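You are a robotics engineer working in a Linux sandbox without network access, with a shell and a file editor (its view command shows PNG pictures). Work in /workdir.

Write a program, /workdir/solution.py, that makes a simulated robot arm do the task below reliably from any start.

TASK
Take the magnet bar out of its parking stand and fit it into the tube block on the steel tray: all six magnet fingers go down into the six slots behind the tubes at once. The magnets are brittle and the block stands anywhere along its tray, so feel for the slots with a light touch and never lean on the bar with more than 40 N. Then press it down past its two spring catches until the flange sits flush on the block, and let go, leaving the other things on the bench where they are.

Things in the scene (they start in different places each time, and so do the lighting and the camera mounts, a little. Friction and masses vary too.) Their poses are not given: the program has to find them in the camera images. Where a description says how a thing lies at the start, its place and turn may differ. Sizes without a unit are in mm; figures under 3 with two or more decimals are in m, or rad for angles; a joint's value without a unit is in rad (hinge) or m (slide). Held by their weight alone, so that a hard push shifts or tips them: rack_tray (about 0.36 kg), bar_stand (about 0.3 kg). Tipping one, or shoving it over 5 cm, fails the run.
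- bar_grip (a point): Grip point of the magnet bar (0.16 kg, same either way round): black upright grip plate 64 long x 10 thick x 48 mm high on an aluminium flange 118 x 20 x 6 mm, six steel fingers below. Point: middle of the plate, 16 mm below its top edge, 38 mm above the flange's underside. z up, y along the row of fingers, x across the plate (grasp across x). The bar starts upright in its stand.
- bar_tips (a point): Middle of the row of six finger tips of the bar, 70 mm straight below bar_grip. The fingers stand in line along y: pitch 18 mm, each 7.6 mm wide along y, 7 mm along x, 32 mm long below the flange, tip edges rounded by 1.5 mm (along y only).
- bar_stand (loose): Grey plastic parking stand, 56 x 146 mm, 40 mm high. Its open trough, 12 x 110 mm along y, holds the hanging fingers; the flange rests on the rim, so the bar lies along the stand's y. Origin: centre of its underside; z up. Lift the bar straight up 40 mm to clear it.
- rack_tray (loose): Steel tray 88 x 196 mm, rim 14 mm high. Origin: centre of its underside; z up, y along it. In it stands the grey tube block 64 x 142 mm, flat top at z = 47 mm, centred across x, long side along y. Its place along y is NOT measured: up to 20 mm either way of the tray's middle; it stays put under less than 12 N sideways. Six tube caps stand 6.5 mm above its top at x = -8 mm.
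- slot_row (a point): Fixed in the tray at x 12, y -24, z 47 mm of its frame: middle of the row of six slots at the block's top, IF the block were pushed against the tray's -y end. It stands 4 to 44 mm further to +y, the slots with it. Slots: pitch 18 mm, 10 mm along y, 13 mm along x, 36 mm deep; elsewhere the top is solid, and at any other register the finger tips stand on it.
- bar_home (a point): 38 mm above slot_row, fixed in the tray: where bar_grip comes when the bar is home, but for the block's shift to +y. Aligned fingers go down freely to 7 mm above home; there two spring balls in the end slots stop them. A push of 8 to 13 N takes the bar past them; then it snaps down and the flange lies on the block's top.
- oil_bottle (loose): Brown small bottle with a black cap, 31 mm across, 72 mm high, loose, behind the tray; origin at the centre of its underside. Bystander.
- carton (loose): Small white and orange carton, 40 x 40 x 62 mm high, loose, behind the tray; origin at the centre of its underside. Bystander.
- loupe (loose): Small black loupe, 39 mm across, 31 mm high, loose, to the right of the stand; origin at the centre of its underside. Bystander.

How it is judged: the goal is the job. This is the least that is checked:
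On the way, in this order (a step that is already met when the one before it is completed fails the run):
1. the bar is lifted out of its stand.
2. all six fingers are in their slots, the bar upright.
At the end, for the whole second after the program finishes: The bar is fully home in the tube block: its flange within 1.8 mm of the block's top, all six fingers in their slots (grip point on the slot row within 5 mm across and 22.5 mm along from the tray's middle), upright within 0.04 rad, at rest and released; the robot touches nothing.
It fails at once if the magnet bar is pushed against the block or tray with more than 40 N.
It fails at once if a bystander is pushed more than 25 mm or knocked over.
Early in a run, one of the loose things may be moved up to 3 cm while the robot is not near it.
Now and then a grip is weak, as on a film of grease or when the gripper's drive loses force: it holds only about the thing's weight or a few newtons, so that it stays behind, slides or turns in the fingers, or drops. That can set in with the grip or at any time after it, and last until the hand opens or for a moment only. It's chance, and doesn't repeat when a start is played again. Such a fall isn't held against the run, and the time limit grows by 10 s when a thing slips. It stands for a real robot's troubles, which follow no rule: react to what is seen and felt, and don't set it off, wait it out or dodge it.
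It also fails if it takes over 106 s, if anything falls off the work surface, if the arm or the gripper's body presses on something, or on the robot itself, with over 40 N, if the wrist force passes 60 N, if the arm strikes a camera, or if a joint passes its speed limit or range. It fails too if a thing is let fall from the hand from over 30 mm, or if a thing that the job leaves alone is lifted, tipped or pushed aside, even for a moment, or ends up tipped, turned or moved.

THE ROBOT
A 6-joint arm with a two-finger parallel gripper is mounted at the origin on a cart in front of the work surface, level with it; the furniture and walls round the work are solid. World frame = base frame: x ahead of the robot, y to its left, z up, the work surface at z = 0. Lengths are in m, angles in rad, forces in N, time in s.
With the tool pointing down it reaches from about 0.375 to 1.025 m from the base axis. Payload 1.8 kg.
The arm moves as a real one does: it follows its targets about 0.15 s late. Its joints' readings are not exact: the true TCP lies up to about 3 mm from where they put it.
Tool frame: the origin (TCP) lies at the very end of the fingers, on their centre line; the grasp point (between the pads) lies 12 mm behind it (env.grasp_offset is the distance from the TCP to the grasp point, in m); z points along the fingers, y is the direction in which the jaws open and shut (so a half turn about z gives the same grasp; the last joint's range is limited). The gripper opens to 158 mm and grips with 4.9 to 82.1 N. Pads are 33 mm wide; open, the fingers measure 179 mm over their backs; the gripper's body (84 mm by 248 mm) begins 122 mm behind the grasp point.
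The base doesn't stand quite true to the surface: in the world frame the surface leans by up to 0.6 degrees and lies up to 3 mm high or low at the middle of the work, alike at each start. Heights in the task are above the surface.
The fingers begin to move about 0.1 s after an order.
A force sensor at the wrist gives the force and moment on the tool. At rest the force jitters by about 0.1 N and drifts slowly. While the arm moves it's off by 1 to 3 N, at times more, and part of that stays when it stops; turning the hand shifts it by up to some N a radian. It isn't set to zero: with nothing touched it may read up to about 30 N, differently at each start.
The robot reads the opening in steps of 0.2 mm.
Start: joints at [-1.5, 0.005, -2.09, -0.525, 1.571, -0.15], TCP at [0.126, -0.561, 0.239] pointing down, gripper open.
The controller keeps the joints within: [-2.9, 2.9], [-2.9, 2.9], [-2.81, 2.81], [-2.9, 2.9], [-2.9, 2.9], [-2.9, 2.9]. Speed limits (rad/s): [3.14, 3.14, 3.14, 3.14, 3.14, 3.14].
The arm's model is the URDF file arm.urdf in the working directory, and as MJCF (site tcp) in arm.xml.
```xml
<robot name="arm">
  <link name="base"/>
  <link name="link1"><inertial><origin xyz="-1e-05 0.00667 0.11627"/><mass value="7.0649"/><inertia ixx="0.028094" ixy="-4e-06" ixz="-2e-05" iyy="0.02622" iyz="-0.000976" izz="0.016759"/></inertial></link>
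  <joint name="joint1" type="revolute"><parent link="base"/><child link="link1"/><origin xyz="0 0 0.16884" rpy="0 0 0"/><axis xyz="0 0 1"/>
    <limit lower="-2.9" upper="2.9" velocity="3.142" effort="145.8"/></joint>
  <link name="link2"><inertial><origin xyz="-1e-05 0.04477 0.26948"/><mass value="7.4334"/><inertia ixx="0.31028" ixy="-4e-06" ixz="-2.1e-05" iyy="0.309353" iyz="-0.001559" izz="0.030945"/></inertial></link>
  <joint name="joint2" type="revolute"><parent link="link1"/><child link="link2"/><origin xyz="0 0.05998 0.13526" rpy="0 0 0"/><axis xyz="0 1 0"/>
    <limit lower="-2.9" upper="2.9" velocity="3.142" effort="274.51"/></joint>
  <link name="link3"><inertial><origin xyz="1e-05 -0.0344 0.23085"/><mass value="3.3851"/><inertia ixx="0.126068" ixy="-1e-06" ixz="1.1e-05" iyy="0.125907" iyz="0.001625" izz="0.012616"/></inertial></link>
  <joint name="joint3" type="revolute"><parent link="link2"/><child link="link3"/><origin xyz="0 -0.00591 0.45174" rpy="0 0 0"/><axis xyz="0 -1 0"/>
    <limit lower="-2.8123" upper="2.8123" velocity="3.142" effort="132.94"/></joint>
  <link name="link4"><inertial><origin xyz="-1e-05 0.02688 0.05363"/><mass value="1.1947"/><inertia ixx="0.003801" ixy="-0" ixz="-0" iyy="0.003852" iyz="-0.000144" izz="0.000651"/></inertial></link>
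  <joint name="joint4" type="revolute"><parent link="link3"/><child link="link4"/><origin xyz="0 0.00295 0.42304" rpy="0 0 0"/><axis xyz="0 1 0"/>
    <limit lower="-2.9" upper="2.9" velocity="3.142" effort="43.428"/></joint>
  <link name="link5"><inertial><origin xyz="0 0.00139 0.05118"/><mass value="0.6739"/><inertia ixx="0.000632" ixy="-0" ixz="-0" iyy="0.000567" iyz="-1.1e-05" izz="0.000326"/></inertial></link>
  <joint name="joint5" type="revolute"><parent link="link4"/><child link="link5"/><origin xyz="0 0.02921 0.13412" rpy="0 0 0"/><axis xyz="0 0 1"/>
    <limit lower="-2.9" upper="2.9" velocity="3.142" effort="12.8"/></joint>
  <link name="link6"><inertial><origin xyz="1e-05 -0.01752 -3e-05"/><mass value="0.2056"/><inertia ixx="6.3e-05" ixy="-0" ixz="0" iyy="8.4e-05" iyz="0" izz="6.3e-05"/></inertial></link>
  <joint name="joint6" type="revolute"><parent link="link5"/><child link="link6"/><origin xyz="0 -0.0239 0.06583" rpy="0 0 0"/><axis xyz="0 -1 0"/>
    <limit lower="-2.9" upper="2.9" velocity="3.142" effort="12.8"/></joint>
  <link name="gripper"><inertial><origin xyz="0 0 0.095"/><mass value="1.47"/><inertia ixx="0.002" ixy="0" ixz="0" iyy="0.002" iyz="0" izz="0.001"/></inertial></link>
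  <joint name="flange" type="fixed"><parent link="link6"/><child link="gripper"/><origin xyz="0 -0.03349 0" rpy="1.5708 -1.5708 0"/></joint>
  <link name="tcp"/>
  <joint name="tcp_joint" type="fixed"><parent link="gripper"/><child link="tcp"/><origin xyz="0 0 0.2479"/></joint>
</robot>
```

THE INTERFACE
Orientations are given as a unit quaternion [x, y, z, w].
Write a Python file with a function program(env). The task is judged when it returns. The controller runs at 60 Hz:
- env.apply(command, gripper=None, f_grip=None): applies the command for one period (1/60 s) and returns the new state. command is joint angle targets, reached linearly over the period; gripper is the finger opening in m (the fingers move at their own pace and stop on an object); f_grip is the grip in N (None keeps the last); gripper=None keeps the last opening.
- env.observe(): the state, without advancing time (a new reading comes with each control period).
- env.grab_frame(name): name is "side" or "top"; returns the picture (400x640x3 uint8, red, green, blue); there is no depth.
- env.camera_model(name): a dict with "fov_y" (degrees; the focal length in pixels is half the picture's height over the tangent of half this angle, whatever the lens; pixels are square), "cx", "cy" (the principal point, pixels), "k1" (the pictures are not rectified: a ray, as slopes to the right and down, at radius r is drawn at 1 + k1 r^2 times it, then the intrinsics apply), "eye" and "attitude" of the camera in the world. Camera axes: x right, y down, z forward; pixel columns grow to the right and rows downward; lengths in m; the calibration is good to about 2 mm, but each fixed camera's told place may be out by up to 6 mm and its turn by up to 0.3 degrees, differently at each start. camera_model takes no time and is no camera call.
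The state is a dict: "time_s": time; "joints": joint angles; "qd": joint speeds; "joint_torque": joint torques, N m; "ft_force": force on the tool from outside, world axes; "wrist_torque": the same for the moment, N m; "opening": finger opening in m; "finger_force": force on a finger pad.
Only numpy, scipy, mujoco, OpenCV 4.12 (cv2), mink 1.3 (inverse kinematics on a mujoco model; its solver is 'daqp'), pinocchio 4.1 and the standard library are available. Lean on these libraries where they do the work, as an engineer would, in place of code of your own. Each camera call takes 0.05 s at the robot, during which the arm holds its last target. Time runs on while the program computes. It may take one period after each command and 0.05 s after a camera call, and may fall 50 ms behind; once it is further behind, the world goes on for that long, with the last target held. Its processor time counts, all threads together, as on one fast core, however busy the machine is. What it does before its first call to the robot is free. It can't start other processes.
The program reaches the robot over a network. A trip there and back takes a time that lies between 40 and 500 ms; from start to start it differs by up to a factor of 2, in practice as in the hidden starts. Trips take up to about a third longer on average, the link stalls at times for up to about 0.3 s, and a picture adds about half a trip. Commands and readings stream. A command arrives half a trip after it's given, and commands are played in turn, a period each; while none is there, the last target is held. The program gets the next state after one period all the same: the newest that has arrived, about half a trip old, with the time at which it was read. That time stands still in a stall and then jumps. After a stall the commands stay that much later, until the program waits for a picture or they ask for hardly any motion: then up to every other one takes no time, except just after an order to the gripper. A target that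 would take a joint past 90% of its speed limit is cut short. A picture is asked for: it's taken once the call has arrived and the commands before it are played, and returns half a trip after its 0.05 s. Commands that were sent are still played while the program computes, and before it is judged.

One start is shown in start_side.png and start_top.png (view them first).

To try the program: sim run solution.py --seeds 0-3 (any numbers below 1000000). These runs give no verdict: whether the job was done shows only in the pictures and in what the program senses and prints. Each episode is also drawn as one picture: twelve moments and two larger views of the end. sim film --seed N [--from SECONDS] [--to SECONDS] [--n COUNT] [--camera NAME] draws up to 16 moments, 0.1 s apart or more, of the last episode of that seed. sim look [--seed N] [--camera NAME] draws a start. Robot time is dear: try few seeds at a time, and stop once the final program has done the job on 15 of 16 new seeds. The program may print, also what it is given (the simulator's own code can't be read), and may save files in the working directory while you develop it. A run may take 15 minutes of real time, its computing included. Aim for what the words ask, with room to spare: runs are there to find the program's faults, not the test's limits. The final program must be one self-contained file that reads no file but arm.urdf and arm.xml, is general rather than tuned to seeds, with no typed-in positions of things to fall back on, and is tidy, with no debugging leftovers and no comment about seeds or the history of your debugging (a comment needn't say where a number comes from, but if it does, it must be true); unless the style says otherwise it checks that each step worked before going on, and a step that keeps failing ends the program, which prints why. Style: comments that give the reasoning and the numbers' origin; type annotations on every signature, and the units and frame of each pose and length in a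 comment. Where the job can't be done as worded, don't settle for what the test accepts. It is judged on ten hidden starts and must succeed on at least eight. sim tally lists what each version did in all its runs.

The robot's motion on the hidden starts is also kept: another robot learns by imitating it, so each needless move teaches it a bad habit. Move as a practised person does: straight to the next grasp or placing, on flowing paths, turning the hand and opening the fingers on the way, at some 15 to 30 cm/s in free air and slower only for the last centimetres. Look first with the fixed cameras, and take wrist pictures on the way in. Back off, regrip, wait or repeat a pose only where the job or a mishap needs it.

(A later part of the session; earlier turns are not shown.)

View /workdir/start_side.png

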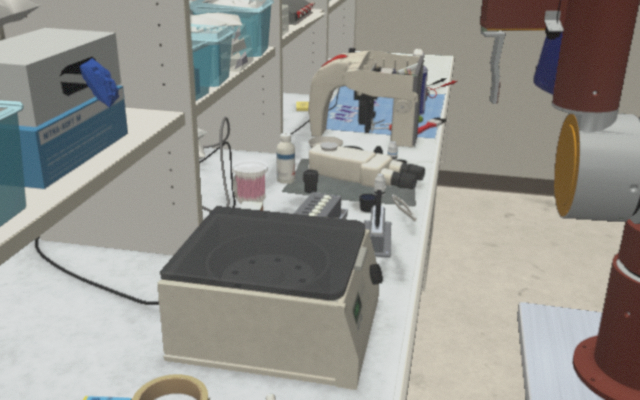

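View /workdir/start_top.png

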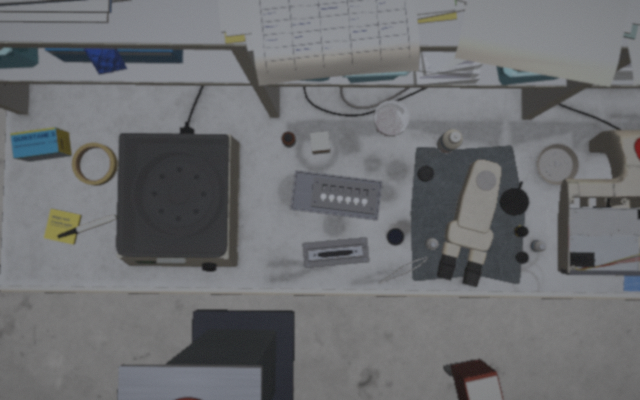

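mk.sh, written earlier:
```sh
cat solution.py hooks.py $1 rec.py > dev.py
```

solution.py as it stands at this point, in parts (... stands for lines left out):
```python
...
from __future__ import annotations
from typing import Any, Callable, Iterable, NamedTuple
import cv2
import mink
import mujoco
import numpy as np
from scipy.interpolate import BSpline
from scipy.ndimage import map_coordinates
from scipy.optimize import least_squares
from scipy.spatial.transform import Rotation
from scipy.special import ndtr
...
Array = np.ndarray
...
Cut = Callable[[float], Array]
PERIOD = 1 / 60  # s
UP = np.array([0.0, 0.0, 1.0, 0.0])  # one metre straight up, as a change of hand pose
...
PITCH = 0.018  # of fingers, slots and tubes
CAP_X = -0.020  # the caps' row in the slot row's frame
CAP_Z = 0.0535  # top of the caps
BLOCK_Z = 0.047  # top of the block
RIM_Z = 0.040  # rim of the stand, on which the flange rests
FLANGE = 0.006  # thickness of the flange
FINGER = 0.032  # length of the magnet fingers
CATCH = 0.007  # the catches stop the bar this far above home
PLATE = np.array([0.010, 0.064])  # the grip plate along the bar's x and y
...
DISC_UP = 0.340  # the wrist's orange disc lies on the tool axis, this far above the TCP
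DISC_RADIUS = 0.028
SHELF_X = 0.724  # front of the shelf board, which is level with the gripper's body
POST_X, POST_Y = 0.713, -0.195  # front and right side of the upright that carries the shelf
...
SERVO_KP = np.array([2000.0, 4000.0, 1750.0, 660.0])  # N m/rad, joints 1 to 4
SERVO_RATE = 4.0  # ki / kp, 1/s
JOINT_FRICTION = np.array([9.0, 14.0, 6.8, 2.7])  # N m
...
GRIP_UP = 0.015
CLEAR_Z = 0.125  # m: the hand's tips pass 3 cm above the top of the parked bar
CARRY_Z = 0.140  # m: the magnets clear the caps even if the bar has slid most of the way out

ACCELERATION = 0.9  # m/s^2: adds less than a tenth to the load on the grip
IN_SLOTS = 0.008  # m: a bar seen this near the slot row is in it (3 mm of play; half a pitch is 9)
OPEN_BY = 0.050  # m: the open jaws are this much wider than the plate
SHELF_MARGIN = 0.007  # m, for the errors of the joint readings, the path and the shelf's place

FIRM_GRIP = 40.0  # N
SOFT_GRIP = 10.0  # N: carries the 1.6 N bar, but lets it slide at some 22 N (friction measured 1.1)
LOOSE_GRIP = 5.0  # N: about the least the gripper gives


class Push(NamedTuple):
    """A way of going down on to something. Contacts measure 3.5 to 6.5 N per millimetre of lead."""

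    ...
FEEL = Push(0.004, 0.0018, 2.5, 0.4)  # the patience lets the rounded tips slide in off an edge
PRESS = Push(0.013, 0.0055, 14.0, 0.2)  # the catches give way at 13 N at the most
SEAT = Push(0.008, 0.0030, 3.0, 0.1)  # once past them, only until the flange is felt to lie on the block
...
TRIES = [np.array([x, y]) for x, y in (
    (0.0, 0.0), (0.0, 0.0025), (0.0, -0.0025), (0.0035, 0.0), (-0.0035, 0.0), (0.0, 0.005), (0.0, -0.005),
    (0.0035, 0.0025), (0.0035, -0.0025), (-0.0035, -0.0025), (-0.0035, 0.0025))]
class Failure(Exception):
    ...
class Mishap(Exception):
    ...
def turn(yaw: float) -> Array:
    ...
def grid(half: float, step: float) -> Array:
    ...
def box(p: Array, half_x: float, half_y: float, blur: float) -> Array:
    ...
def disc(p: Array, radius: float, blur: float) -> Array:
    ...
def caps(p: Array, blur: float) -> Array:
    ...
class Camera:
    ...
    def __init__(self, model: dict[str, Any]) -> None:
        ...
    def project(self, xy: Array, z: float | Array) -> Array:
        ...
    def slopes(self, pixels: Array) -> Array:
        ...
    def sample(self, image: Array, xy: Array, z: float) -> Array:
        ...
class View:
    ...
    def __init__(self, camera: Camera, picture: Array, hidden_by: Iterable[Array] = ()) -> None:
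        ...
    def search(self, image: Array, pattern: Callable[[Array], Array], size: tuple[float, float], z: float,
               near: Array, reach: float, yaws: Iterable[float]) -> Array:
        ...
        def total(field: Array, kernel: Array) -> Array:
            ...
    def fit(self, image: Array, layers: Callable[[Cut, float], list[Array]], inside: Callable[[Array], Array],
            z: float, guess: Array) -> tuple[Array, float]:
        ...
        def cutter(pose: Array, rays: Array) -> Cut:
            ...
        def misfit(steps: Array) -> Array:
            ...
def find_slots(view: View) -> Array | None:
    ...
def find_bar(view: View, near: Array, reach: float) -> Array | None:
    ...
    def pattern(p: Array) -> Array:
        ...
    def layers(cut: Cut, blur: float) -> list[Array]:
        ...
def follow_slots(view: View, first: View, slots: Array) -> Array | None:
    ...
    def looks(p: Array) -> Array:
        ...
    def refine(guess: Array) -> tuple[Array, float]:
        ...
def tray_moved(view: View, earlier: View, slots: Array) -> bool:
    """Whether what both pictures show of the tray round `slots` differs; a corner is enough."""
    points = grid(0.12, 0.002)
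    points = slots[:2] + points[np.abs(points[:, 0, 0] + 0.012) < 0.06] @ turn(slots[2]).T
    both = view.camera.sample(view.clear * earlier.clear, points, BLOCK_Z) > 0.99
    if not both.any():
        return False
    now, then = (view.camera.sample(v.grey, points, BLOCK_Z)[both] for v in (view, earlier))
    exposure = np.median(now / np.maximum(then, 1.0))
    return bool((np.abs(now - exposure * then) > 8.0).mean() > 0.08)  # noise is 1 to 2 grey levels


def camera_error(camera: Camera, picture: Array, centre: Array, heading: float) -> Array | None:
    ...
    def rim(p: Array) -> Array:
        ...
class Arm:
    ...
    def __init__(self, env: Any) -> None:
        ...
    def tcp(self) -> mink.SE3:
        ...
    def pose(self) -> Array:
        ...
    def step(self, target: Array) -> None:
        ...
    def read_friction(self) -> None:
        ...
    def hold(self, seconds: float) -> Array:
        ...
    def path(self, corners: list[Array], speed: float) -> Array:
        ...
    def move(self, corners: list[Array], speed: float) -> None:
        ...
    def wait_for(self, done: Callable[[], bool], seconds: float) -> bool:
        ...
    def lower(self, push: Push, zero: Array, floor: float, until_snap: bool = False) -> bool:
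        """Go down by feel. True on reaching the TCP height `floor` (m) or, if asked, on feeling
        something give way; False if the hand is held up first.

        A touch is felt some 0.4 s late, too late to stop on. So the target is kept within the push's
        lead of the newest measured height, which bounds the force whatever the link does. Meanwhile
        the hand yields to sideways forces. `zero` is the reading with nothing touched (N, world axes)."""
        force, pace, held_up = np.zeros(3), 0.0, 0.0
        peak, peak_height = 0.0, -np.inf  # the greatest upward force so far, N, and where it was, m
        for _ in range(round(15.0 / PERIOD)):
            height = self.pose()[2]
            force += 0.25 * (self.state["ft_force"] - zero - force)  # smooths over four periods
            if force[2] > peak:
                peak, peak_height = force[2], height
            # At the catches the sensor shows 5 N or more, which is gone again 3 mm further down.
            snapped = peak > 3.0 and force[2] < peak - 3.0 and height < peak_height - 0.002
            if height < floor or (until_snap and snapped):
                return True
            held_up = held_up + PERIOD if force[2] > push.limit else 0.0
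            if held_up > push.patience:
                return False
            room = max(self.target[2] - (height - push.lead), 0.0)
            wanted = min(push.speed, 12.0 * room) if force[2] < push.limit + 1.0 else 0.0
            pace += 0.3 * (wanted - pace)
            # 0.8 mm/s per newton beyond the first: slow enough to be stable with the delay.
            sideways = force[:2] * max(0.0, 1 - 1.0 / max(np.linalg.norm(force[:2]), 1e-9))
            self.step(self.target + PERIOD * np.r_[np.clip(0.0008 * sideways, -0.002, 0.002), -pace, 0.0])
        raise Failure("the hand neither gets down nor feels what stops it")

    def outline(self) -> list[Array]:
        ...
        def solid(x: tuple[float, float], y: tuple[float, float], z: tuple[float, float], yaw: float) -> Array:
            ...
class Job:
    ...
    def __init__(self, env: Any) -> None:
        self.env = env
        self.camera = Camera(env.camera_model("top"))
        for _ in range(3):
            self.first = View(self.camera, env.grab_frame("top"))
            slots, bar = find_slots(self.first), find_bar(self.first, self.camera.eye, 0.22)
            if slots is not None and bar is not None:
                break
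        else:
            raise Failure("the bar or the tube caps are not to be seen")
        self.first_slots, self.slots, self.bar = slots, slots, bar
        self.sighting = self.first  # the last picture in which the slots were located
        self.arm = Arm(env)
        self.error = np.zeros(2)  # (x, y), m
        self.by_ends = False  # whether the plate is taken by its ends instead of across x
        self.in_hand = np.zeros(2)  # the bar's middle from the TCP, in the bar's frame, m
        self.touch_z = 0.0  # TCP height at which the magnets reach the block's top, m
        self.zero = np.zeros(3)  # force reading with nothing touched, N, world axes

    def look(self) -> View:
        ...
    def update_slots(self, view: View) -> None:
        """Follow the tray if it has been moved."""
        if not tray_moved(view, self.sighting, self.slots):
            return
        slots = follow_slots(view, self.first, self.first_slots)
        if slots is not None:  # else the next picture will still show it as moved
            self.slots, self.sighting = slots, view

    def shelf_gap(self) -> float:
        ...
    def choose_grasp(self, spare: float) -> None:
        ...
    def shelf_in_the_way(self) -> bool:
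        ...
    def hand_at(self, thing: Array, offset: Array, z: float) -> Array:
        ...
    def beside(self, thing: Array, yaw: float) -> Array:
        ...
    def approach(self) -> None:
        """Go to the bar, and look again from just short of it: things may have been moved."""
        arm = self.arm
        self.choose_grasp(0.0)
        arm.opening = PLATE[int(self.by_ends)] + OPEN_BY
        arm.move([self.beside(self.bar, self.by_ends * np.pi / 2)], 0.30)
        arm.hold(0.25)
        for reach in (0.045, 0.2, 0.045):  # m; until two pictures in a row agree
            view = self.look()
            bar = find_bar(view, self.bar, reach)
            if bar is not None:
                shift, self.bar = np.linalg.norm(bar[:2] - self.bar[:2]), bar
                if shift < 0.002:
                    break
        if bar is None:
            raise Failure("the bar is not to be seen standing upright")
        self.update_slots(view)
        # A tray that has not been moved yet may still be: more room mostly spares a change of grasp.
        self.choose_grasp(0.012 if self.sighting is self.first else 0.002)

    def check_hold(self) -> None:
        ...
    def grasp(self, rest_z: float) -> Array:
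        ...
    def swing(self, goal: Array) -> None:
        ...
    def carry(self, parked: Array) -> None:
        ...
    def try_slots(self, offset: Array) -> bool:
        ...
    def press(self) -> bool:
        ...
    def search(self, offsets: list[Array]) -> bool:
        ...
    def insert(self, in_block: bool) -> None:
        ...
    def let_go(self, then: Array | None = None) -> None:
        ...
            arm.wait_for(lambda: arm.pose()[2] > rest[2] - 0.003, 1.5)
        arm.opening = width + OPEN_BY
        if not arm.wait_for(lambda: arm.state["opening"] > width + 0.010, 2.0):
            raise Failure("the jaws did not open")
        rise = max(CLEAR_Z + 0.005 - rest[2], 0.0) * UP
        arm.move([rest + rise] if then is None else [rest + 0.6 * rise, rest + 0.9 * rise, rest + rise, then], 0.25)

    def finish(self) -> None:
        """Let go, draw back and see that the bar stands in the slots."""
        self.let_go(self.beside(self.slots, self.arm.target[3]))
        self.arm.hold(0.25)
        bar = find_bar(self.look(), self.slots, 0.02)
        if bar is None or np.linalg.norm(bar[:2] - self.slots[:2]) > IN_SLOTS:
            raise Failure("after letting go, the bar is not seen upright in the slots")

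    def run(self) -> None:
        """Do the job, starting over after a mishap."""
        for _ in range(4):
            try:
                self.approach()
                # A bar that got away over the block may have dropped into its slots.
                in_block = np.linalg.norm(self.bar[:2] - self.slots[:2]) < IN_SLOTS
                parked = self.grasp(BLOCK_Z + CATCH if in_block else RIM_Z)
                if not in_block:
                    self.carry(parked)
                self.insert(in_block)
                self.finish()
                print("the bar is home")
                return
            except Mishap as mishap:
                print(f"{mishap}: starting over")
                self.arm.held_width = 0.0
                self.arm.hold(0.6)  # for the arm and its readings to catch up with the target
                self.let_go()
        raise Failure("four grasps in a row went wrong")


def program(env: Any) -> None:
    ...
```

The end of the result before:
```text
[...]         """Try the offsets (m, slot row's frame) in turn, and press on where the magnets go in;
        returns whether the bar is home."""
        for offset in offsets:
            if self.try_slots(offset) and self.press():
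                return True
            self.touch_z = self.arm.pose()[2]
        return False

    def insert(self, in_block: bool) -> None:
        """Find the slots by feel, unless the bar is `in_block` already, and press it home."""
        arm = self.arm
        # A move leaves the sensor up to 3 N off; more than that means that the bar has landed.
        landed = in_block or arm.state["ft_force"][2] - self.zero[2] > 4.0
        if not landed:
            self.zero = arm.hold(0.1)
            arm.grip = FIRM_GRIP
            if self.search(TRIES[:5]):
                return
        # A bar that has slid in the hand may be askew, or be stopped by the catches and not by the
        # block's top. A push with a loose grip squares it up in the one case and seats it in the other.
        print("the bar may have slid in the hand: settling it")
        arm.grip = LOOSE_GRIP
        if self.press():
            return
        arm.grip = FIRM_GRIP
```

```bash
cd /workdir; python - <<'E'
s=open('solution.py').read()
def rep(a,b):
    global s
    assert s.count(a)==1,a
    s=s.replace(a,b)
rep('''            # At the catches the sensor shows 5 N or more, which is gone again 3 mm further down.
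            snapped = peak > 3.0 and force[2] < peak - 3.0 and height < peak_height - 0.002
''','''            # At the catches the sensor shows about 5 N, which is gone a few millimetres further down.
            # A grip that slides is no snap: the bar's 1.6 N then stay off the hand.
            snapped = peak > 3.0 and force[2] < 1.0 and height < peak_height - 0.002
''')
rep("at some 22 N (friction measured 1.1)","at some 18 N (friction measured 0.9)")
rep('''        if not tray_moved(view, self.sighting, self.slots):
            return
        slots = follow_slots(view, self.first, self.first_slots)
        if slots''','''        slots = self.slots
        if tray_moved(view, self.sighting, slots):
            slots = follow_slots(view, self.first, self.first_slots)
        if slots''')
rep("0.012 if self.sighting is self.first else","0.012 if self.slots is self.first_slots else")
rep("the last picture in which the slots were located","the last picture that shows the slots at `slots`")
rep('''    points = grid(0.12, 0.002)
''','''    points = grid(0.12, 0.002)  # m; cut down below to the tray's width and a margin
''')
rep("+ 0.012) < 0.06]","+ 0.012) < 0.052]")
rep('''    def finish(self) -> None:
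        """Let go, draw back and see that the bar stands in the slots."""
''','''    def finish(self) -> None:
        """Let go, draw back and see that the bar stands in the slots."""
        depth = self.touch_z - self.arm.pose()[2]  # m
''')
rep('''upright in the slots")
''','''upright in the slots")
        across, along = 1000 * (self.bar_offset(bar))
'''.replace("        across, along = 1000 * (self.bar_offset(bar))\n",'''        across, along = 1000 * (bar[:2] - self.slots[:2]) @ turn(self.slots[2])  # mm, slot row's frame
        print(f"the bar is home, held {'by its ends' if self.by_ends else 'across x'}: the hand went "
              f"{1000 * depth:.1f} mm deep, the bar is seen {across:.1f} mm across and {along:.1f} mm along the row")
'''))
rep('''                print("the bar is home")
''','')
open('solution.py','w').write(s)
E
run(){ echo "FAULTS=[$1]" > f0.py; sh mk.sh "f0.py fault.py"; sim run dev.py --seeds $2 | grep -v -e data/run; }
run "('late',20)" 13-14; run "('off',(0.0045,-0.002))" 15; sed -n '/def let_go/,$p' solution.py
```

```text
seed 13: ran (24.7 s, 1.23 s of it while the program computed)
  peaks (forces smoothed over 0.04 s; joint_speed as a share of its limit): {'wrist_N': 20.06, 'joint_speed': 0.26}
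  printed:
      FAULT ('late', 20)
      [2.6] approach bar [373.5, -267.6, 88.9] ends False err [4.6, 3.1] slots [531.4, -306.2, -104.5] moved [-6.2, -27.4, 2.0] gap 69.5
      [4.9] grasp in_hand [0.0, -0.4] touch 94.7 err [5.3, 3.8] slots [531.4, -306.2, -104.5] moved [-6.2, -27.4, 2.0] gap 70.2
      [7.4] carry err [5.3, 3.0]
    the bar slipped out of the hand: starting over
      [9.2] let_go 
      [12.4] approach bar [531.5, -305.5, -103.5] ends False err [4.8, 3.1] slots [531.4, -306.2, -104.5] moved [-6.2, -27.4, 2.0] gap 69.8
      [15.2] grasp in_hand [0.0, 0.1] touch 94.2 err [5.6, 3.1] slots [531.4, -306.2, -104.5] moved [-6.2, -27.4, 2.0] gap 70.5
    the bar may have slid in the hand: settling it
      [19.2] press True z -7.8 off [2.5, -0.3] F [-6.2  3.4 19.8]
      [22.3] let_go 
      final [-1.5, 2.0, -7.7]
    the bar is home, held across x: the hand went 39.8 mm deep, the bar is seen -1.5 mm across and 2.0 mm along the row
seed 14: ran (25.5 s, 1.44 s of it while the program computed)
  peaks (forces smoothed over 0.04 s; joint_speed as a share of its limit): {'wrist_N': 19.8, 'joint_speed': 0.41}
  printed:
      FAULT ('late', 20)
      [2.7] approach bar [468.0, -321.7, 177.5] ends True err [-2.3, 5.8] slots [579.8, -277.1, 164.9] moved [0.0, 0.0, 0.0] gap 12.7
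      [5.5] grasp in_hand [-0.7, 0.0] touch 95.1 err [-2.4, 6.6] slots [601.3, -282.4, 166.4] moved [21.5, -5.3, 1.5] gap -9.0
      [7.9] carry err [-2.2, 6.7]
    the bar slipped out of the hand: starting over
      [9.8] let_go 
      [13.1] approach bar [603.2, -281.9, 159.0] ends True err [-2.1, 6.0] slots [601.3, -282.4, 166.4] moved [21.5, -5.3, 1.5] gap -8.7
      [15.8] grasp in_hand [0.2, 0.0] touch 94.4 err [-2.3, 6.9] slots [601.3, -282.4, 166.4] moved [21.5, -5.3, 1.5] gap -8.8
    the bar may have slid in the hand: settling it
      [19.9] press True z -8.1 off [5.5, -0.5] F [-5.3  2.9 19.6]
      [23.4] let_go 
      final [1.4, 1.2, -11.4]
    the bar is home, held by its ends: the hand went 40.1 mm deep, the bar is seen 1.4 mm across and 1.2 mm along the row
seed 13 drawn, picture: /workdir/pics/film_35_13.png
seed 14 drawn, picture: /workdir/pics/film_35_14.png
2 run
seed 15: ran (24.75 s, 0.73 s of it while the program computed)
  peaks (forces smoothed over 0.04 s; joint_speed as a share of its limit): {'wrist_N': 12.12, 'joint_speed': 0.29}
  printed:
      FAULT ('off', (0.0045, -0.002))
      [2.5] approach bar [399.6, -266.4, 322.2] ends False err [0.5, 1.6] slots [547.0, -291.8, -200.4] moved [0.0, 0.0, 0.0] gap 47.6
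      [4.6] grasp in_hand [0.0, -0.4] touch 94.8 err [0.5, 2.2] slots [566.9, -275.8, -199.3] moved [19.9, 16.0, 1.1] gap 27.7
      [7.2] carry err [1.2, 1.9]
      [9.4] try_slots False z -0.4 off [1.5, -0.6]
      [12.2] try_slots False z 0.0 off [1.5, 1.9]
      [15.1] try_slots False z -0.0 off [1.4, -3.3]
      [18.0] try_slots True z -2.5 off [3.5, 0.1]
      [20.7] press True z 0.0 off [4.3, 0.6] F [-1.5  2.   7. ]
      [22.7] let_go 
      final [-0.0, 2.8, 11.0]
    the bar is home, held across x: the hand went 32.0 mm deep, the bar is seen -0.0 mm across and 2.8 mm along the row
seed 15 drawn, picture: /workdir/pics/film_36_15.png
1 run
    def let_go(self, then: Array | None = None) -> None:
        """Take the load off, open the jaws and rise clear of the bar, on the way to the hand pose `then`."""
        arm = self.arm
        arm.held_width = 0.0
        rest = arm.target + (arm.pose()[2] - arm.target[2]) * UP
        arm.move([rest], 0.05)
        width = PLATE[int(self.by_ends)]
        if rest[2] < self.touch_z - FINGER - 0.004:
            # The tips have slid down near the flange and the caps; opening there would drag the tray.
            arm.opening = width + 0.005
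            arm.wait_for(lambda: arm.state["opening"] > width + 0.002, 1.0)
            rest = rest + 0.008 * UP
            arm.move([rest], 0.05)
            arm.wait_for(lambda: arm.pose()[2] > rest[2] - 0.003, 1.5)
        arm.opening = width + OPEN_BY
        if not arm.wait_for(lambda: arm.state["opening"] > width + 0.010, 2.0):
            raise Failure("the jaws did not open")
        rise = max(CLEAR_Z + 0.005 - rest[2], 0.0) * UP
        arm.move([rest + rise] if then is None else [rest + 0.6 * rise, rest + 0.9 * rise, rest + rise, then], 0.25)

    def finish(self) -> None:
        """Let go, draw back and see that the bar stands in the slots."""
        depth = self.touch_z - self.arm.pose()[2]  # m
        self.let_go(self.beside(self.slots, self.arm.target[3]))
        self.arm.hold(0.25)
        bar = find_bar(self.look(), self.slots, 0.02)
        if bar is None or np.linalg.norm(bar[:2] - self.slots[:2]) > IN_SLOTS:
            raise Failure("after letting go, the bar is not seen upright in the slots")
        across, along = 1000 * (bar[:2] - self.slots[:2]) @ turn(self.slots[2])  # mm, slot row's frame
        print(f"the bar is home, held {'by its ends' if self.by_ends else 'across x'}: the hand went "
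              f"{1000 * depth:.1f} mm deep, the bar is seen {across:.1f} mm across and {along:.1f} mm along the row")

    def run(self) -> None:
        """Do the job, starting over after a mishap."""
        for _ in range(4):
            try:
                self.approach()
                # A bar that got away over the block may have dropped into its slots.
                in_block = np.linalg.norm(self.bar[:2] - self.slots[:2]) < IN_SLOTS
                parked = self.grasp(BLOCK_Z + CATCH if in_block else RIM_Z)
                if not in_block:
                    self.carry(parked)
                self.insert(in_block)
                self.finish()
                return
            except Mishap as mishap:
                print(f"{mishap}: starting over")
                self.arm.held_width = 0.0
                self.arm.hold(0.6)  # for the arm and its readings to catch up with the target
                self.let_go()
        raise Failure("four grasps in a row went wrong")


def program(env: Any) -> None:
    """Entry point."""
    try:
        Job(env).run()
    except Failure as failure:
        print(f"stopped: {failure}")
```

```bash
cd /workdir; python - <<'E'
s=open('solution.py').read()
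def rep(a,b):
    global s
    assert s.count(a)==1,a
    s=s.replace(a,b)
rep('''        arm.held_width = 0.0
        rest =''','''        held, arm.held_width = arm.held_width > 0, 0.0
        rest =''')
rep("if rest[2] < self.touch_z - FINGER - 0.004:","if held and rest[2] < BLOCK_Z + GRIP_UP - 0.004:")
open('solution.py','w').write(s)
E
sim run solution.py --seeds 100-107
```

```text
seed 100: ran (17.07 s, 0.72 s of it while the program computed)
  peaks (forces smoothed over 0.04 s; joint_speed as a share of its limit): {'wrist_N': 9.36, 'joint_speed': 0.33}
  printed:
    the bar is home, held by its ends: the hand went 32.4 mm deep, the bar is seen 2.1 mm across and 0.7 mm along the row
seed 101: ran (16.9 s, 0.77 s of it while the program computed)
  peaks (forces smoothed over 0.04 s; joint_speed as a share of its limit): {'wrist_N': 13.57, 'joint_speed': 0.23}
  printed:
    the bar is home, held across x: the hand went 32.2 mm deep, the bar is seen 2.7 mm across and -0.8 mm along the row
seed 102: ran (16.91 s, 0.55 s of it while the program computed)
  peaks (forces smoothed over 0.04 s; joint_speed as a share of its limit): {'wrist_N': 11.75, 'joint_speed': 0.27}
  printed:
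    the bar is home, held by its ends: the hand went 32.1 mm deep, the bar is seen 2.1 mm across and 1.4 mm along the row
seed 103: ran (16.88 s, 0.71 s of it while the program computed)
  peaks (forces smoothed over 0.04 s; joint_speed as a share of its limit): {'wrist_N': 13.5, 'joint_speed': 0.29}
  printed:
    the bar is home, held across x: the hand went 32.2 mm deep, the bar is seen 3.6 mm across and 0.5 mm along the row
seed 104: ran (18.07 s, 0.63 s of it while the program computed)
  peaks (forces smoothed over 0.04 s; joint_speed as a share of its limit): {'wrist_N': 11.34, 'joint_speed': 0.39}
  printed:
    the bar is home, held by its ends: the hand went 32.1 mm deep, the bar is seen 3.0 mm across and -1.4 mm along the row
seed 105: ran (18.33 s, 0.65 s of it while the program computed)
  peaks (forces smoothed over 0.04 s; joint_speed as a share of its limit): {'wrist_N': 13.49, 'joint_speed': 0.4}
  printed:
    the bar is home, held by its ends: the hand went 32.3 mm deep, the bar is seen 2.0 mm across and 0.3 mm along the row
seed 106: ran (17.49 s, 0.93 s of it while the program computed)
  peaks (forces smoothed over 0.04 s; joint_speed as a share of its limit): {'wrist_N': 13.91, 'joint_speed': 0.26}
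  printed:
    the bar is home, held across x: the hand went 32.4 mm deep, the bar is seen 3.0 mm across and 0.3 mm along the row
seed 107: ran (16.88 s, 0.57 s of it while the program computed)
  peaks (forces smoothed over 0.04 s; joint_speed as a share of its limit): {'wrist_N': 12.54, 'joint_speed': 0.34}
  printed:
    the bar is home, held by its ends: the hand went 32.2 mm deep, the bar is seen 1.5 mm across and -0.0 mm along the row
seed 100 drawn, picture: /workdir/pics/film_44_100.png
seed 101 drawn, picture: /workdir/pics/film_44_101.png
seed 102 drawn, picture: /workdir/pics/film_44_102.png
seed 103 drawn, picture: /workdir/pics/film_44_103.png
seed 104 drawn, picture: /workdir/pics/film_44_104.png
seed 105 drawn, picture: /workdir/pics/film_44_105.png
seed 106 drawn, picture: /workdir/pics/film_44_106.png
seed 107 drawn, picture: /workdir/pics/film_44_107.png
8 run
```

View /workdir/pics/film_44_103.png

```bash
cd /workdir; sim run solution.py --seeds 108-115
```

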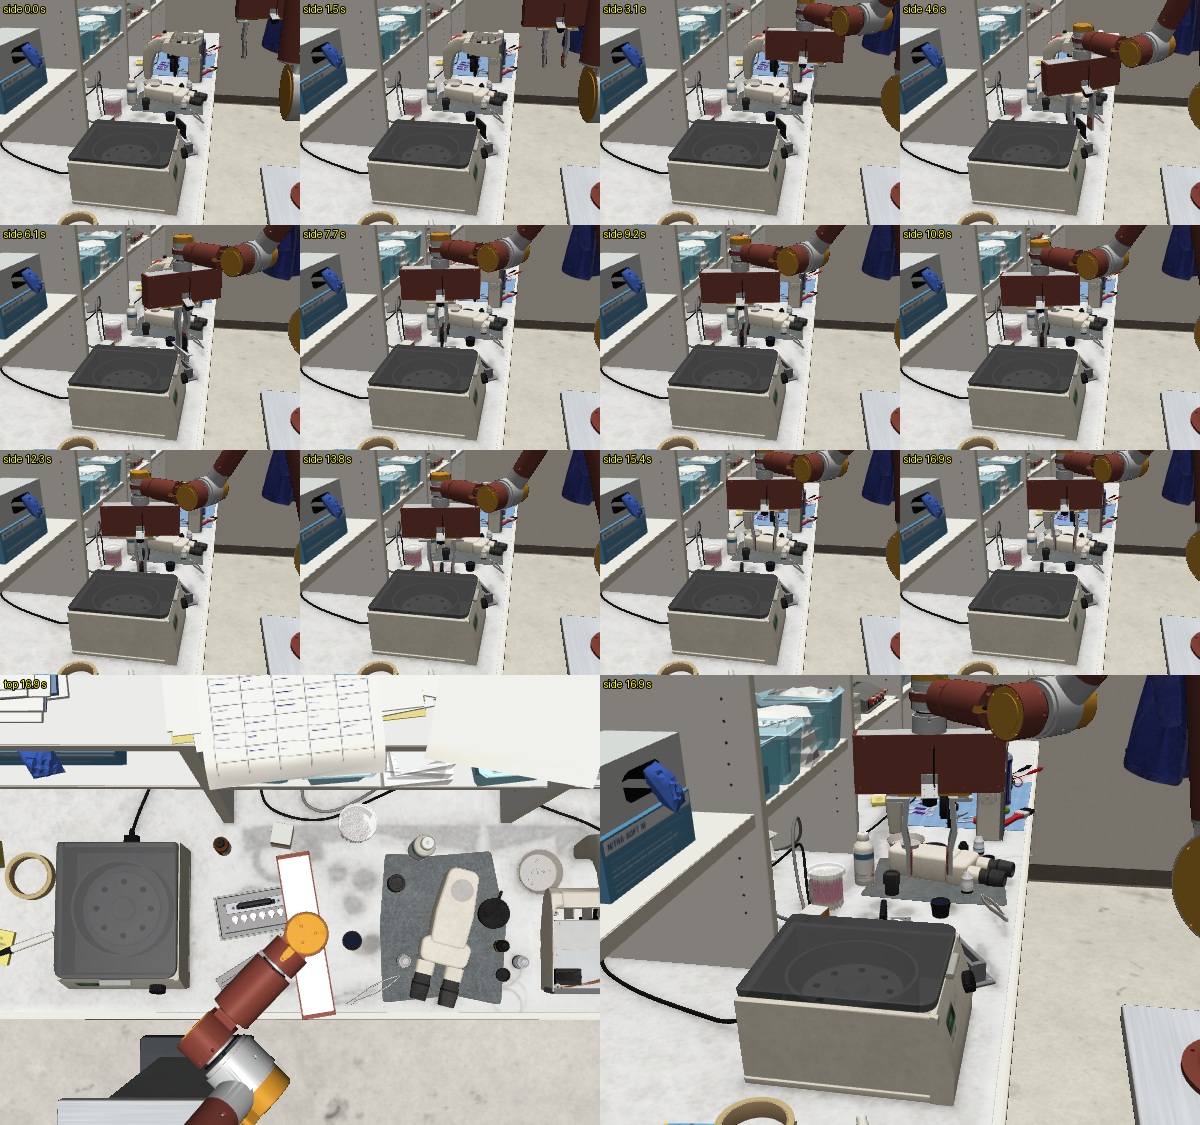

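```text
seed 108: ran (17.09 s, 0.59 s of it while the program computed)
  peaks (forces smoothed over 0.04 s; joint_speed as a share of its limit): {'wrist_N': 12.5, 'joint_speed': 0.51}
  printed:
    the bar is home, held across x: the hand went 32.2 mm deep, the bar is seen 1.3 mm across and -0.2 mm along the row
seed 109: ran (18.91 s, 0.64 s of it while the program computed)
  peaks (forces smoothed over 0.04 s; joint_speed as a share of its limit): {'wrist_N': 10.55, 'joint_speed': 0.28}
  printed:
    the bar is home, held by its ends: the hand went 32.4 mm deep, the bar is seen 3.4 mm across and -0.9 mm along the row
seed 110: ran (16.87 s, 0.59 s of it while the program computed)
  peaks (forces smoothed over 0.04 s; joint_speed as a share of its limit): {'wrist_N': 10.36, 'joint_speed': 0.35}
  printed:
    the bar is home, held by its ends: the hand went 32.2 mm deep, the bar is seen 2.7 mm across and -0.8 mm along the row
seed 111: ran (15.81 s, 0.67 s of it while the program computed)
  peaks (forces smoothed over 0.04 s; joint_speed as a share of its limit): {'wrist_N': 11.75, 'joint_speed': 0.24}
  printed:
    the bar is home, held across x: the hand went 28.6 mm deep, the bar is seen 1.4 mm across and -1.5 mm along the row
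seed 112: ran (17.17 s, 0.71 s of it while the program computed)
  peaks (forces smoothed over 0.04 s; joint_speed as a share of its limit): {'wrist_N': 13.18, 'joint_speed': 0.24}
  printed:
    the bar is home, held across x: the hand went 32.1 mm deep, the bar is seen 4.2 mm across and 0.7 mm along the row
seed 113: ran (16.35 s, 0.65 s of it while the program computed)
  peaks (forces smoothed over 0.04 s; joint_speed as a share of its limit): {'wrist_N': 20.17, 'joint_speed': 0.37}
  printed:
    the bar is home, held across x: the hand went 26.1 mm deep, the bar is seen 2.6 mm across and -2.6 mm along the row
seed 114: ran (18.19 s, 0.73 s of it while the program computed)
  peaks (forces smoothed over 0.04 s; joint_speed as a share of its limit): {'wrist_N': 11.29, 'joint_speed': 0.37}
  printed:
    the bar is home, held by its ends: the hand went 31.6 mm deep, the bar is seen 3.4 mm across and -1.0 mm along the row
seed 115: ran (17.96 s, 0.67 s of it while the program computed)
  peaks (forces smoothed over 0.04 s; joint_speed as a share of its limit): {'wrist_N': 11.48, 'joint_speed': 0.24}
  printed:
    the bar is home, held across x: the hand went 29.8 mm deep, the bar is seen 2.3 mm across and -0.5 mm along the row
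seed 108 drawn, picture: /workdir/pics/film_52_108.png
seed 109 drawn, picture: /workdir/pics/film_52_109.png
seed 110 drawn, picture: /workdir/pics/film_52_110.png
seed 111 drawn, picture: /workdir/pics/film_52_111.png
seed 112 drawn, picture: /workdir/pics/film_52_112.png
seed 113 drawn, picture: /workdir/pics/film_52_113.png
seed 114 drawn, picture: /workdir/pics/film_52_114.png
seed 115 drawn, picture: /workdir/pics/film_52_115.png
8 run
```

```bash
cd /workdir; python -c "
import cv2,numpy as np
T=[]
for s in (111,112,113,115):
    im=cv2.imread(f'pics/film_52_{s}.png'); a=cv2.resize(im[835:965,810:970],None,fx=3,fy=3,interpolation=cv2.INTER_CUBIC); b=cv2.resize(im[830:960,200:360],None,fx=3,fy=3,interpolation=cv2.INTER_CUBIC)
    T.append(np.vstack([a,b]))
cv2.imwrite('/tmp/a.png',np.hstack(T))"; sim film --seed 113 --from 4.5 --to 14 --n 16
```

View /tmp/a.png

```text
picture: /workdir/pics/part_3_113.png
```

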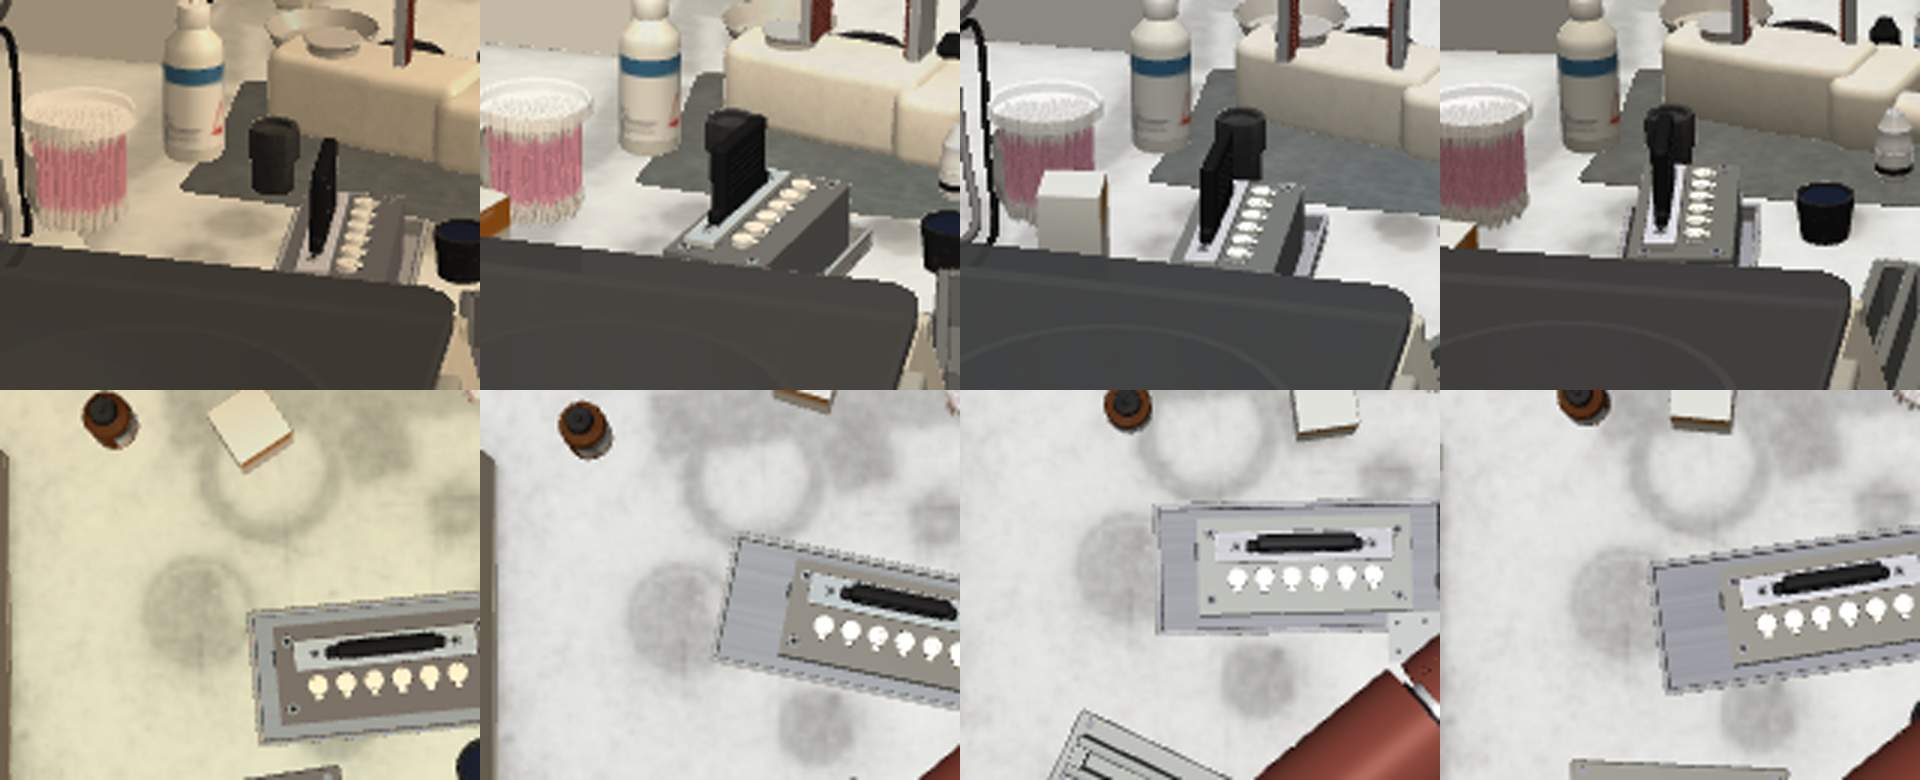

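```bash
cd /workdir; mkdir -p /tmp/dev && mv t[0-9]*.py probe*.py core.py common.py vis.py exp1.py dev.py hooks.py rec.py fault.py f0.py plot.py scan.py mk.sh data /tmp/dev/; rm -rf __pycache__; ls; sim tally | tail -8; grep -nE "seed|debug|open\(" solution.py; wc -l solution.py
```

```text
arm.urdf
arm.xml
pics
solution.py
start_side.png
start_top.png
version 8, dev.py: 1 runs, on seeds 17; peak wrist force 19 N, highest fall 0 mm, largest shift of a thing to be left alone 9 mm
version 9, dev.py: 2 runs, on seeds 13-14; peak wrist force 12 N, highest fall 0 mm, largest shift of a thing to be left alone 1 mm
version 10, dev.py: 2 runs, on seeds 16-17; peak wrist force 23 N, highest fall 0 mm, largest shift of a thing to be left alone 1 mm
version 11, dev.py: 2 runs, on seeds 13-14; peak wrist force 20 N, highest fall 42 mm, largest shift of a thing to be left alone 1 mm
version 12, dev.py: 1 runs, on seeds 15; peak wrist force 12 N, highest fall 0 mm, largest shift of a thing to be left alone 0 mm
version 13, dev.py: 2 runs, on seeds 13-14; peak wrist force 20 N, highest fall 40 mm, largest shift of a thing to be left alone 1 mm
version 14, dev.py: 1 runs, on seeds 15; peak wrist force 12 N, highest fall 0 mm, largest shift of a thing to be left alone 0 mm
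version 15, solution.py as it stands: 16 runs, on seeds 100-115; peak wrist force 20 N, highest fall 0 mm, largest shift of a thing to be left alone 3 mm
764 solution.py
```

```bash
cd /workdir; sim tally | head -9
```

```text
versions 1-3: 6 runs
version 4, dev.py: 4 runs, on seeds 3-6; peak wrist force 17 N, highest fall 0 mm, largest shift of a thing to be left alone 3 mm
version 5, dev.py: 6 runs, on seeds 7-12; peak wrist force 22 N, highest fall 0 mm, largest shift of a thing to be left alone 2 mm
version 6, dev.py: 8 runs, on seeds 13-20; peak wrist force 23 N, highest fall 0 mm, largest shift of a thing to be left alone 1 mm
version 7, dev.py: 1 runs, on seeds 15; peak wrist force 12 N, highest fall 0 mm, largest shift of a thing to be left alone 2 mm
version 8, dev.py: 1 runs, on seeds 17; peak wrist force 19 N, highest fall 0 mm, largest shift of a thing to be left alone 9 mm
version 9, dev.py: 2 runs, on seeds 13-14; peak wrist force 12 N, highest fall 0 mm, largest shift of a thing to be left alone 1 mm
version 10, dev.py: 2 runs, on seeds 16-17; peak wrist force 23 N, highest fall 0 mm, largest shift of a thing to be left alone 1 mm
version 11, dev.py: 2 runs, on seeds 13-14; peak wrist force 20 N, highest fall 42 mm, largest shift of a thing to be left alone 1 mm
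```

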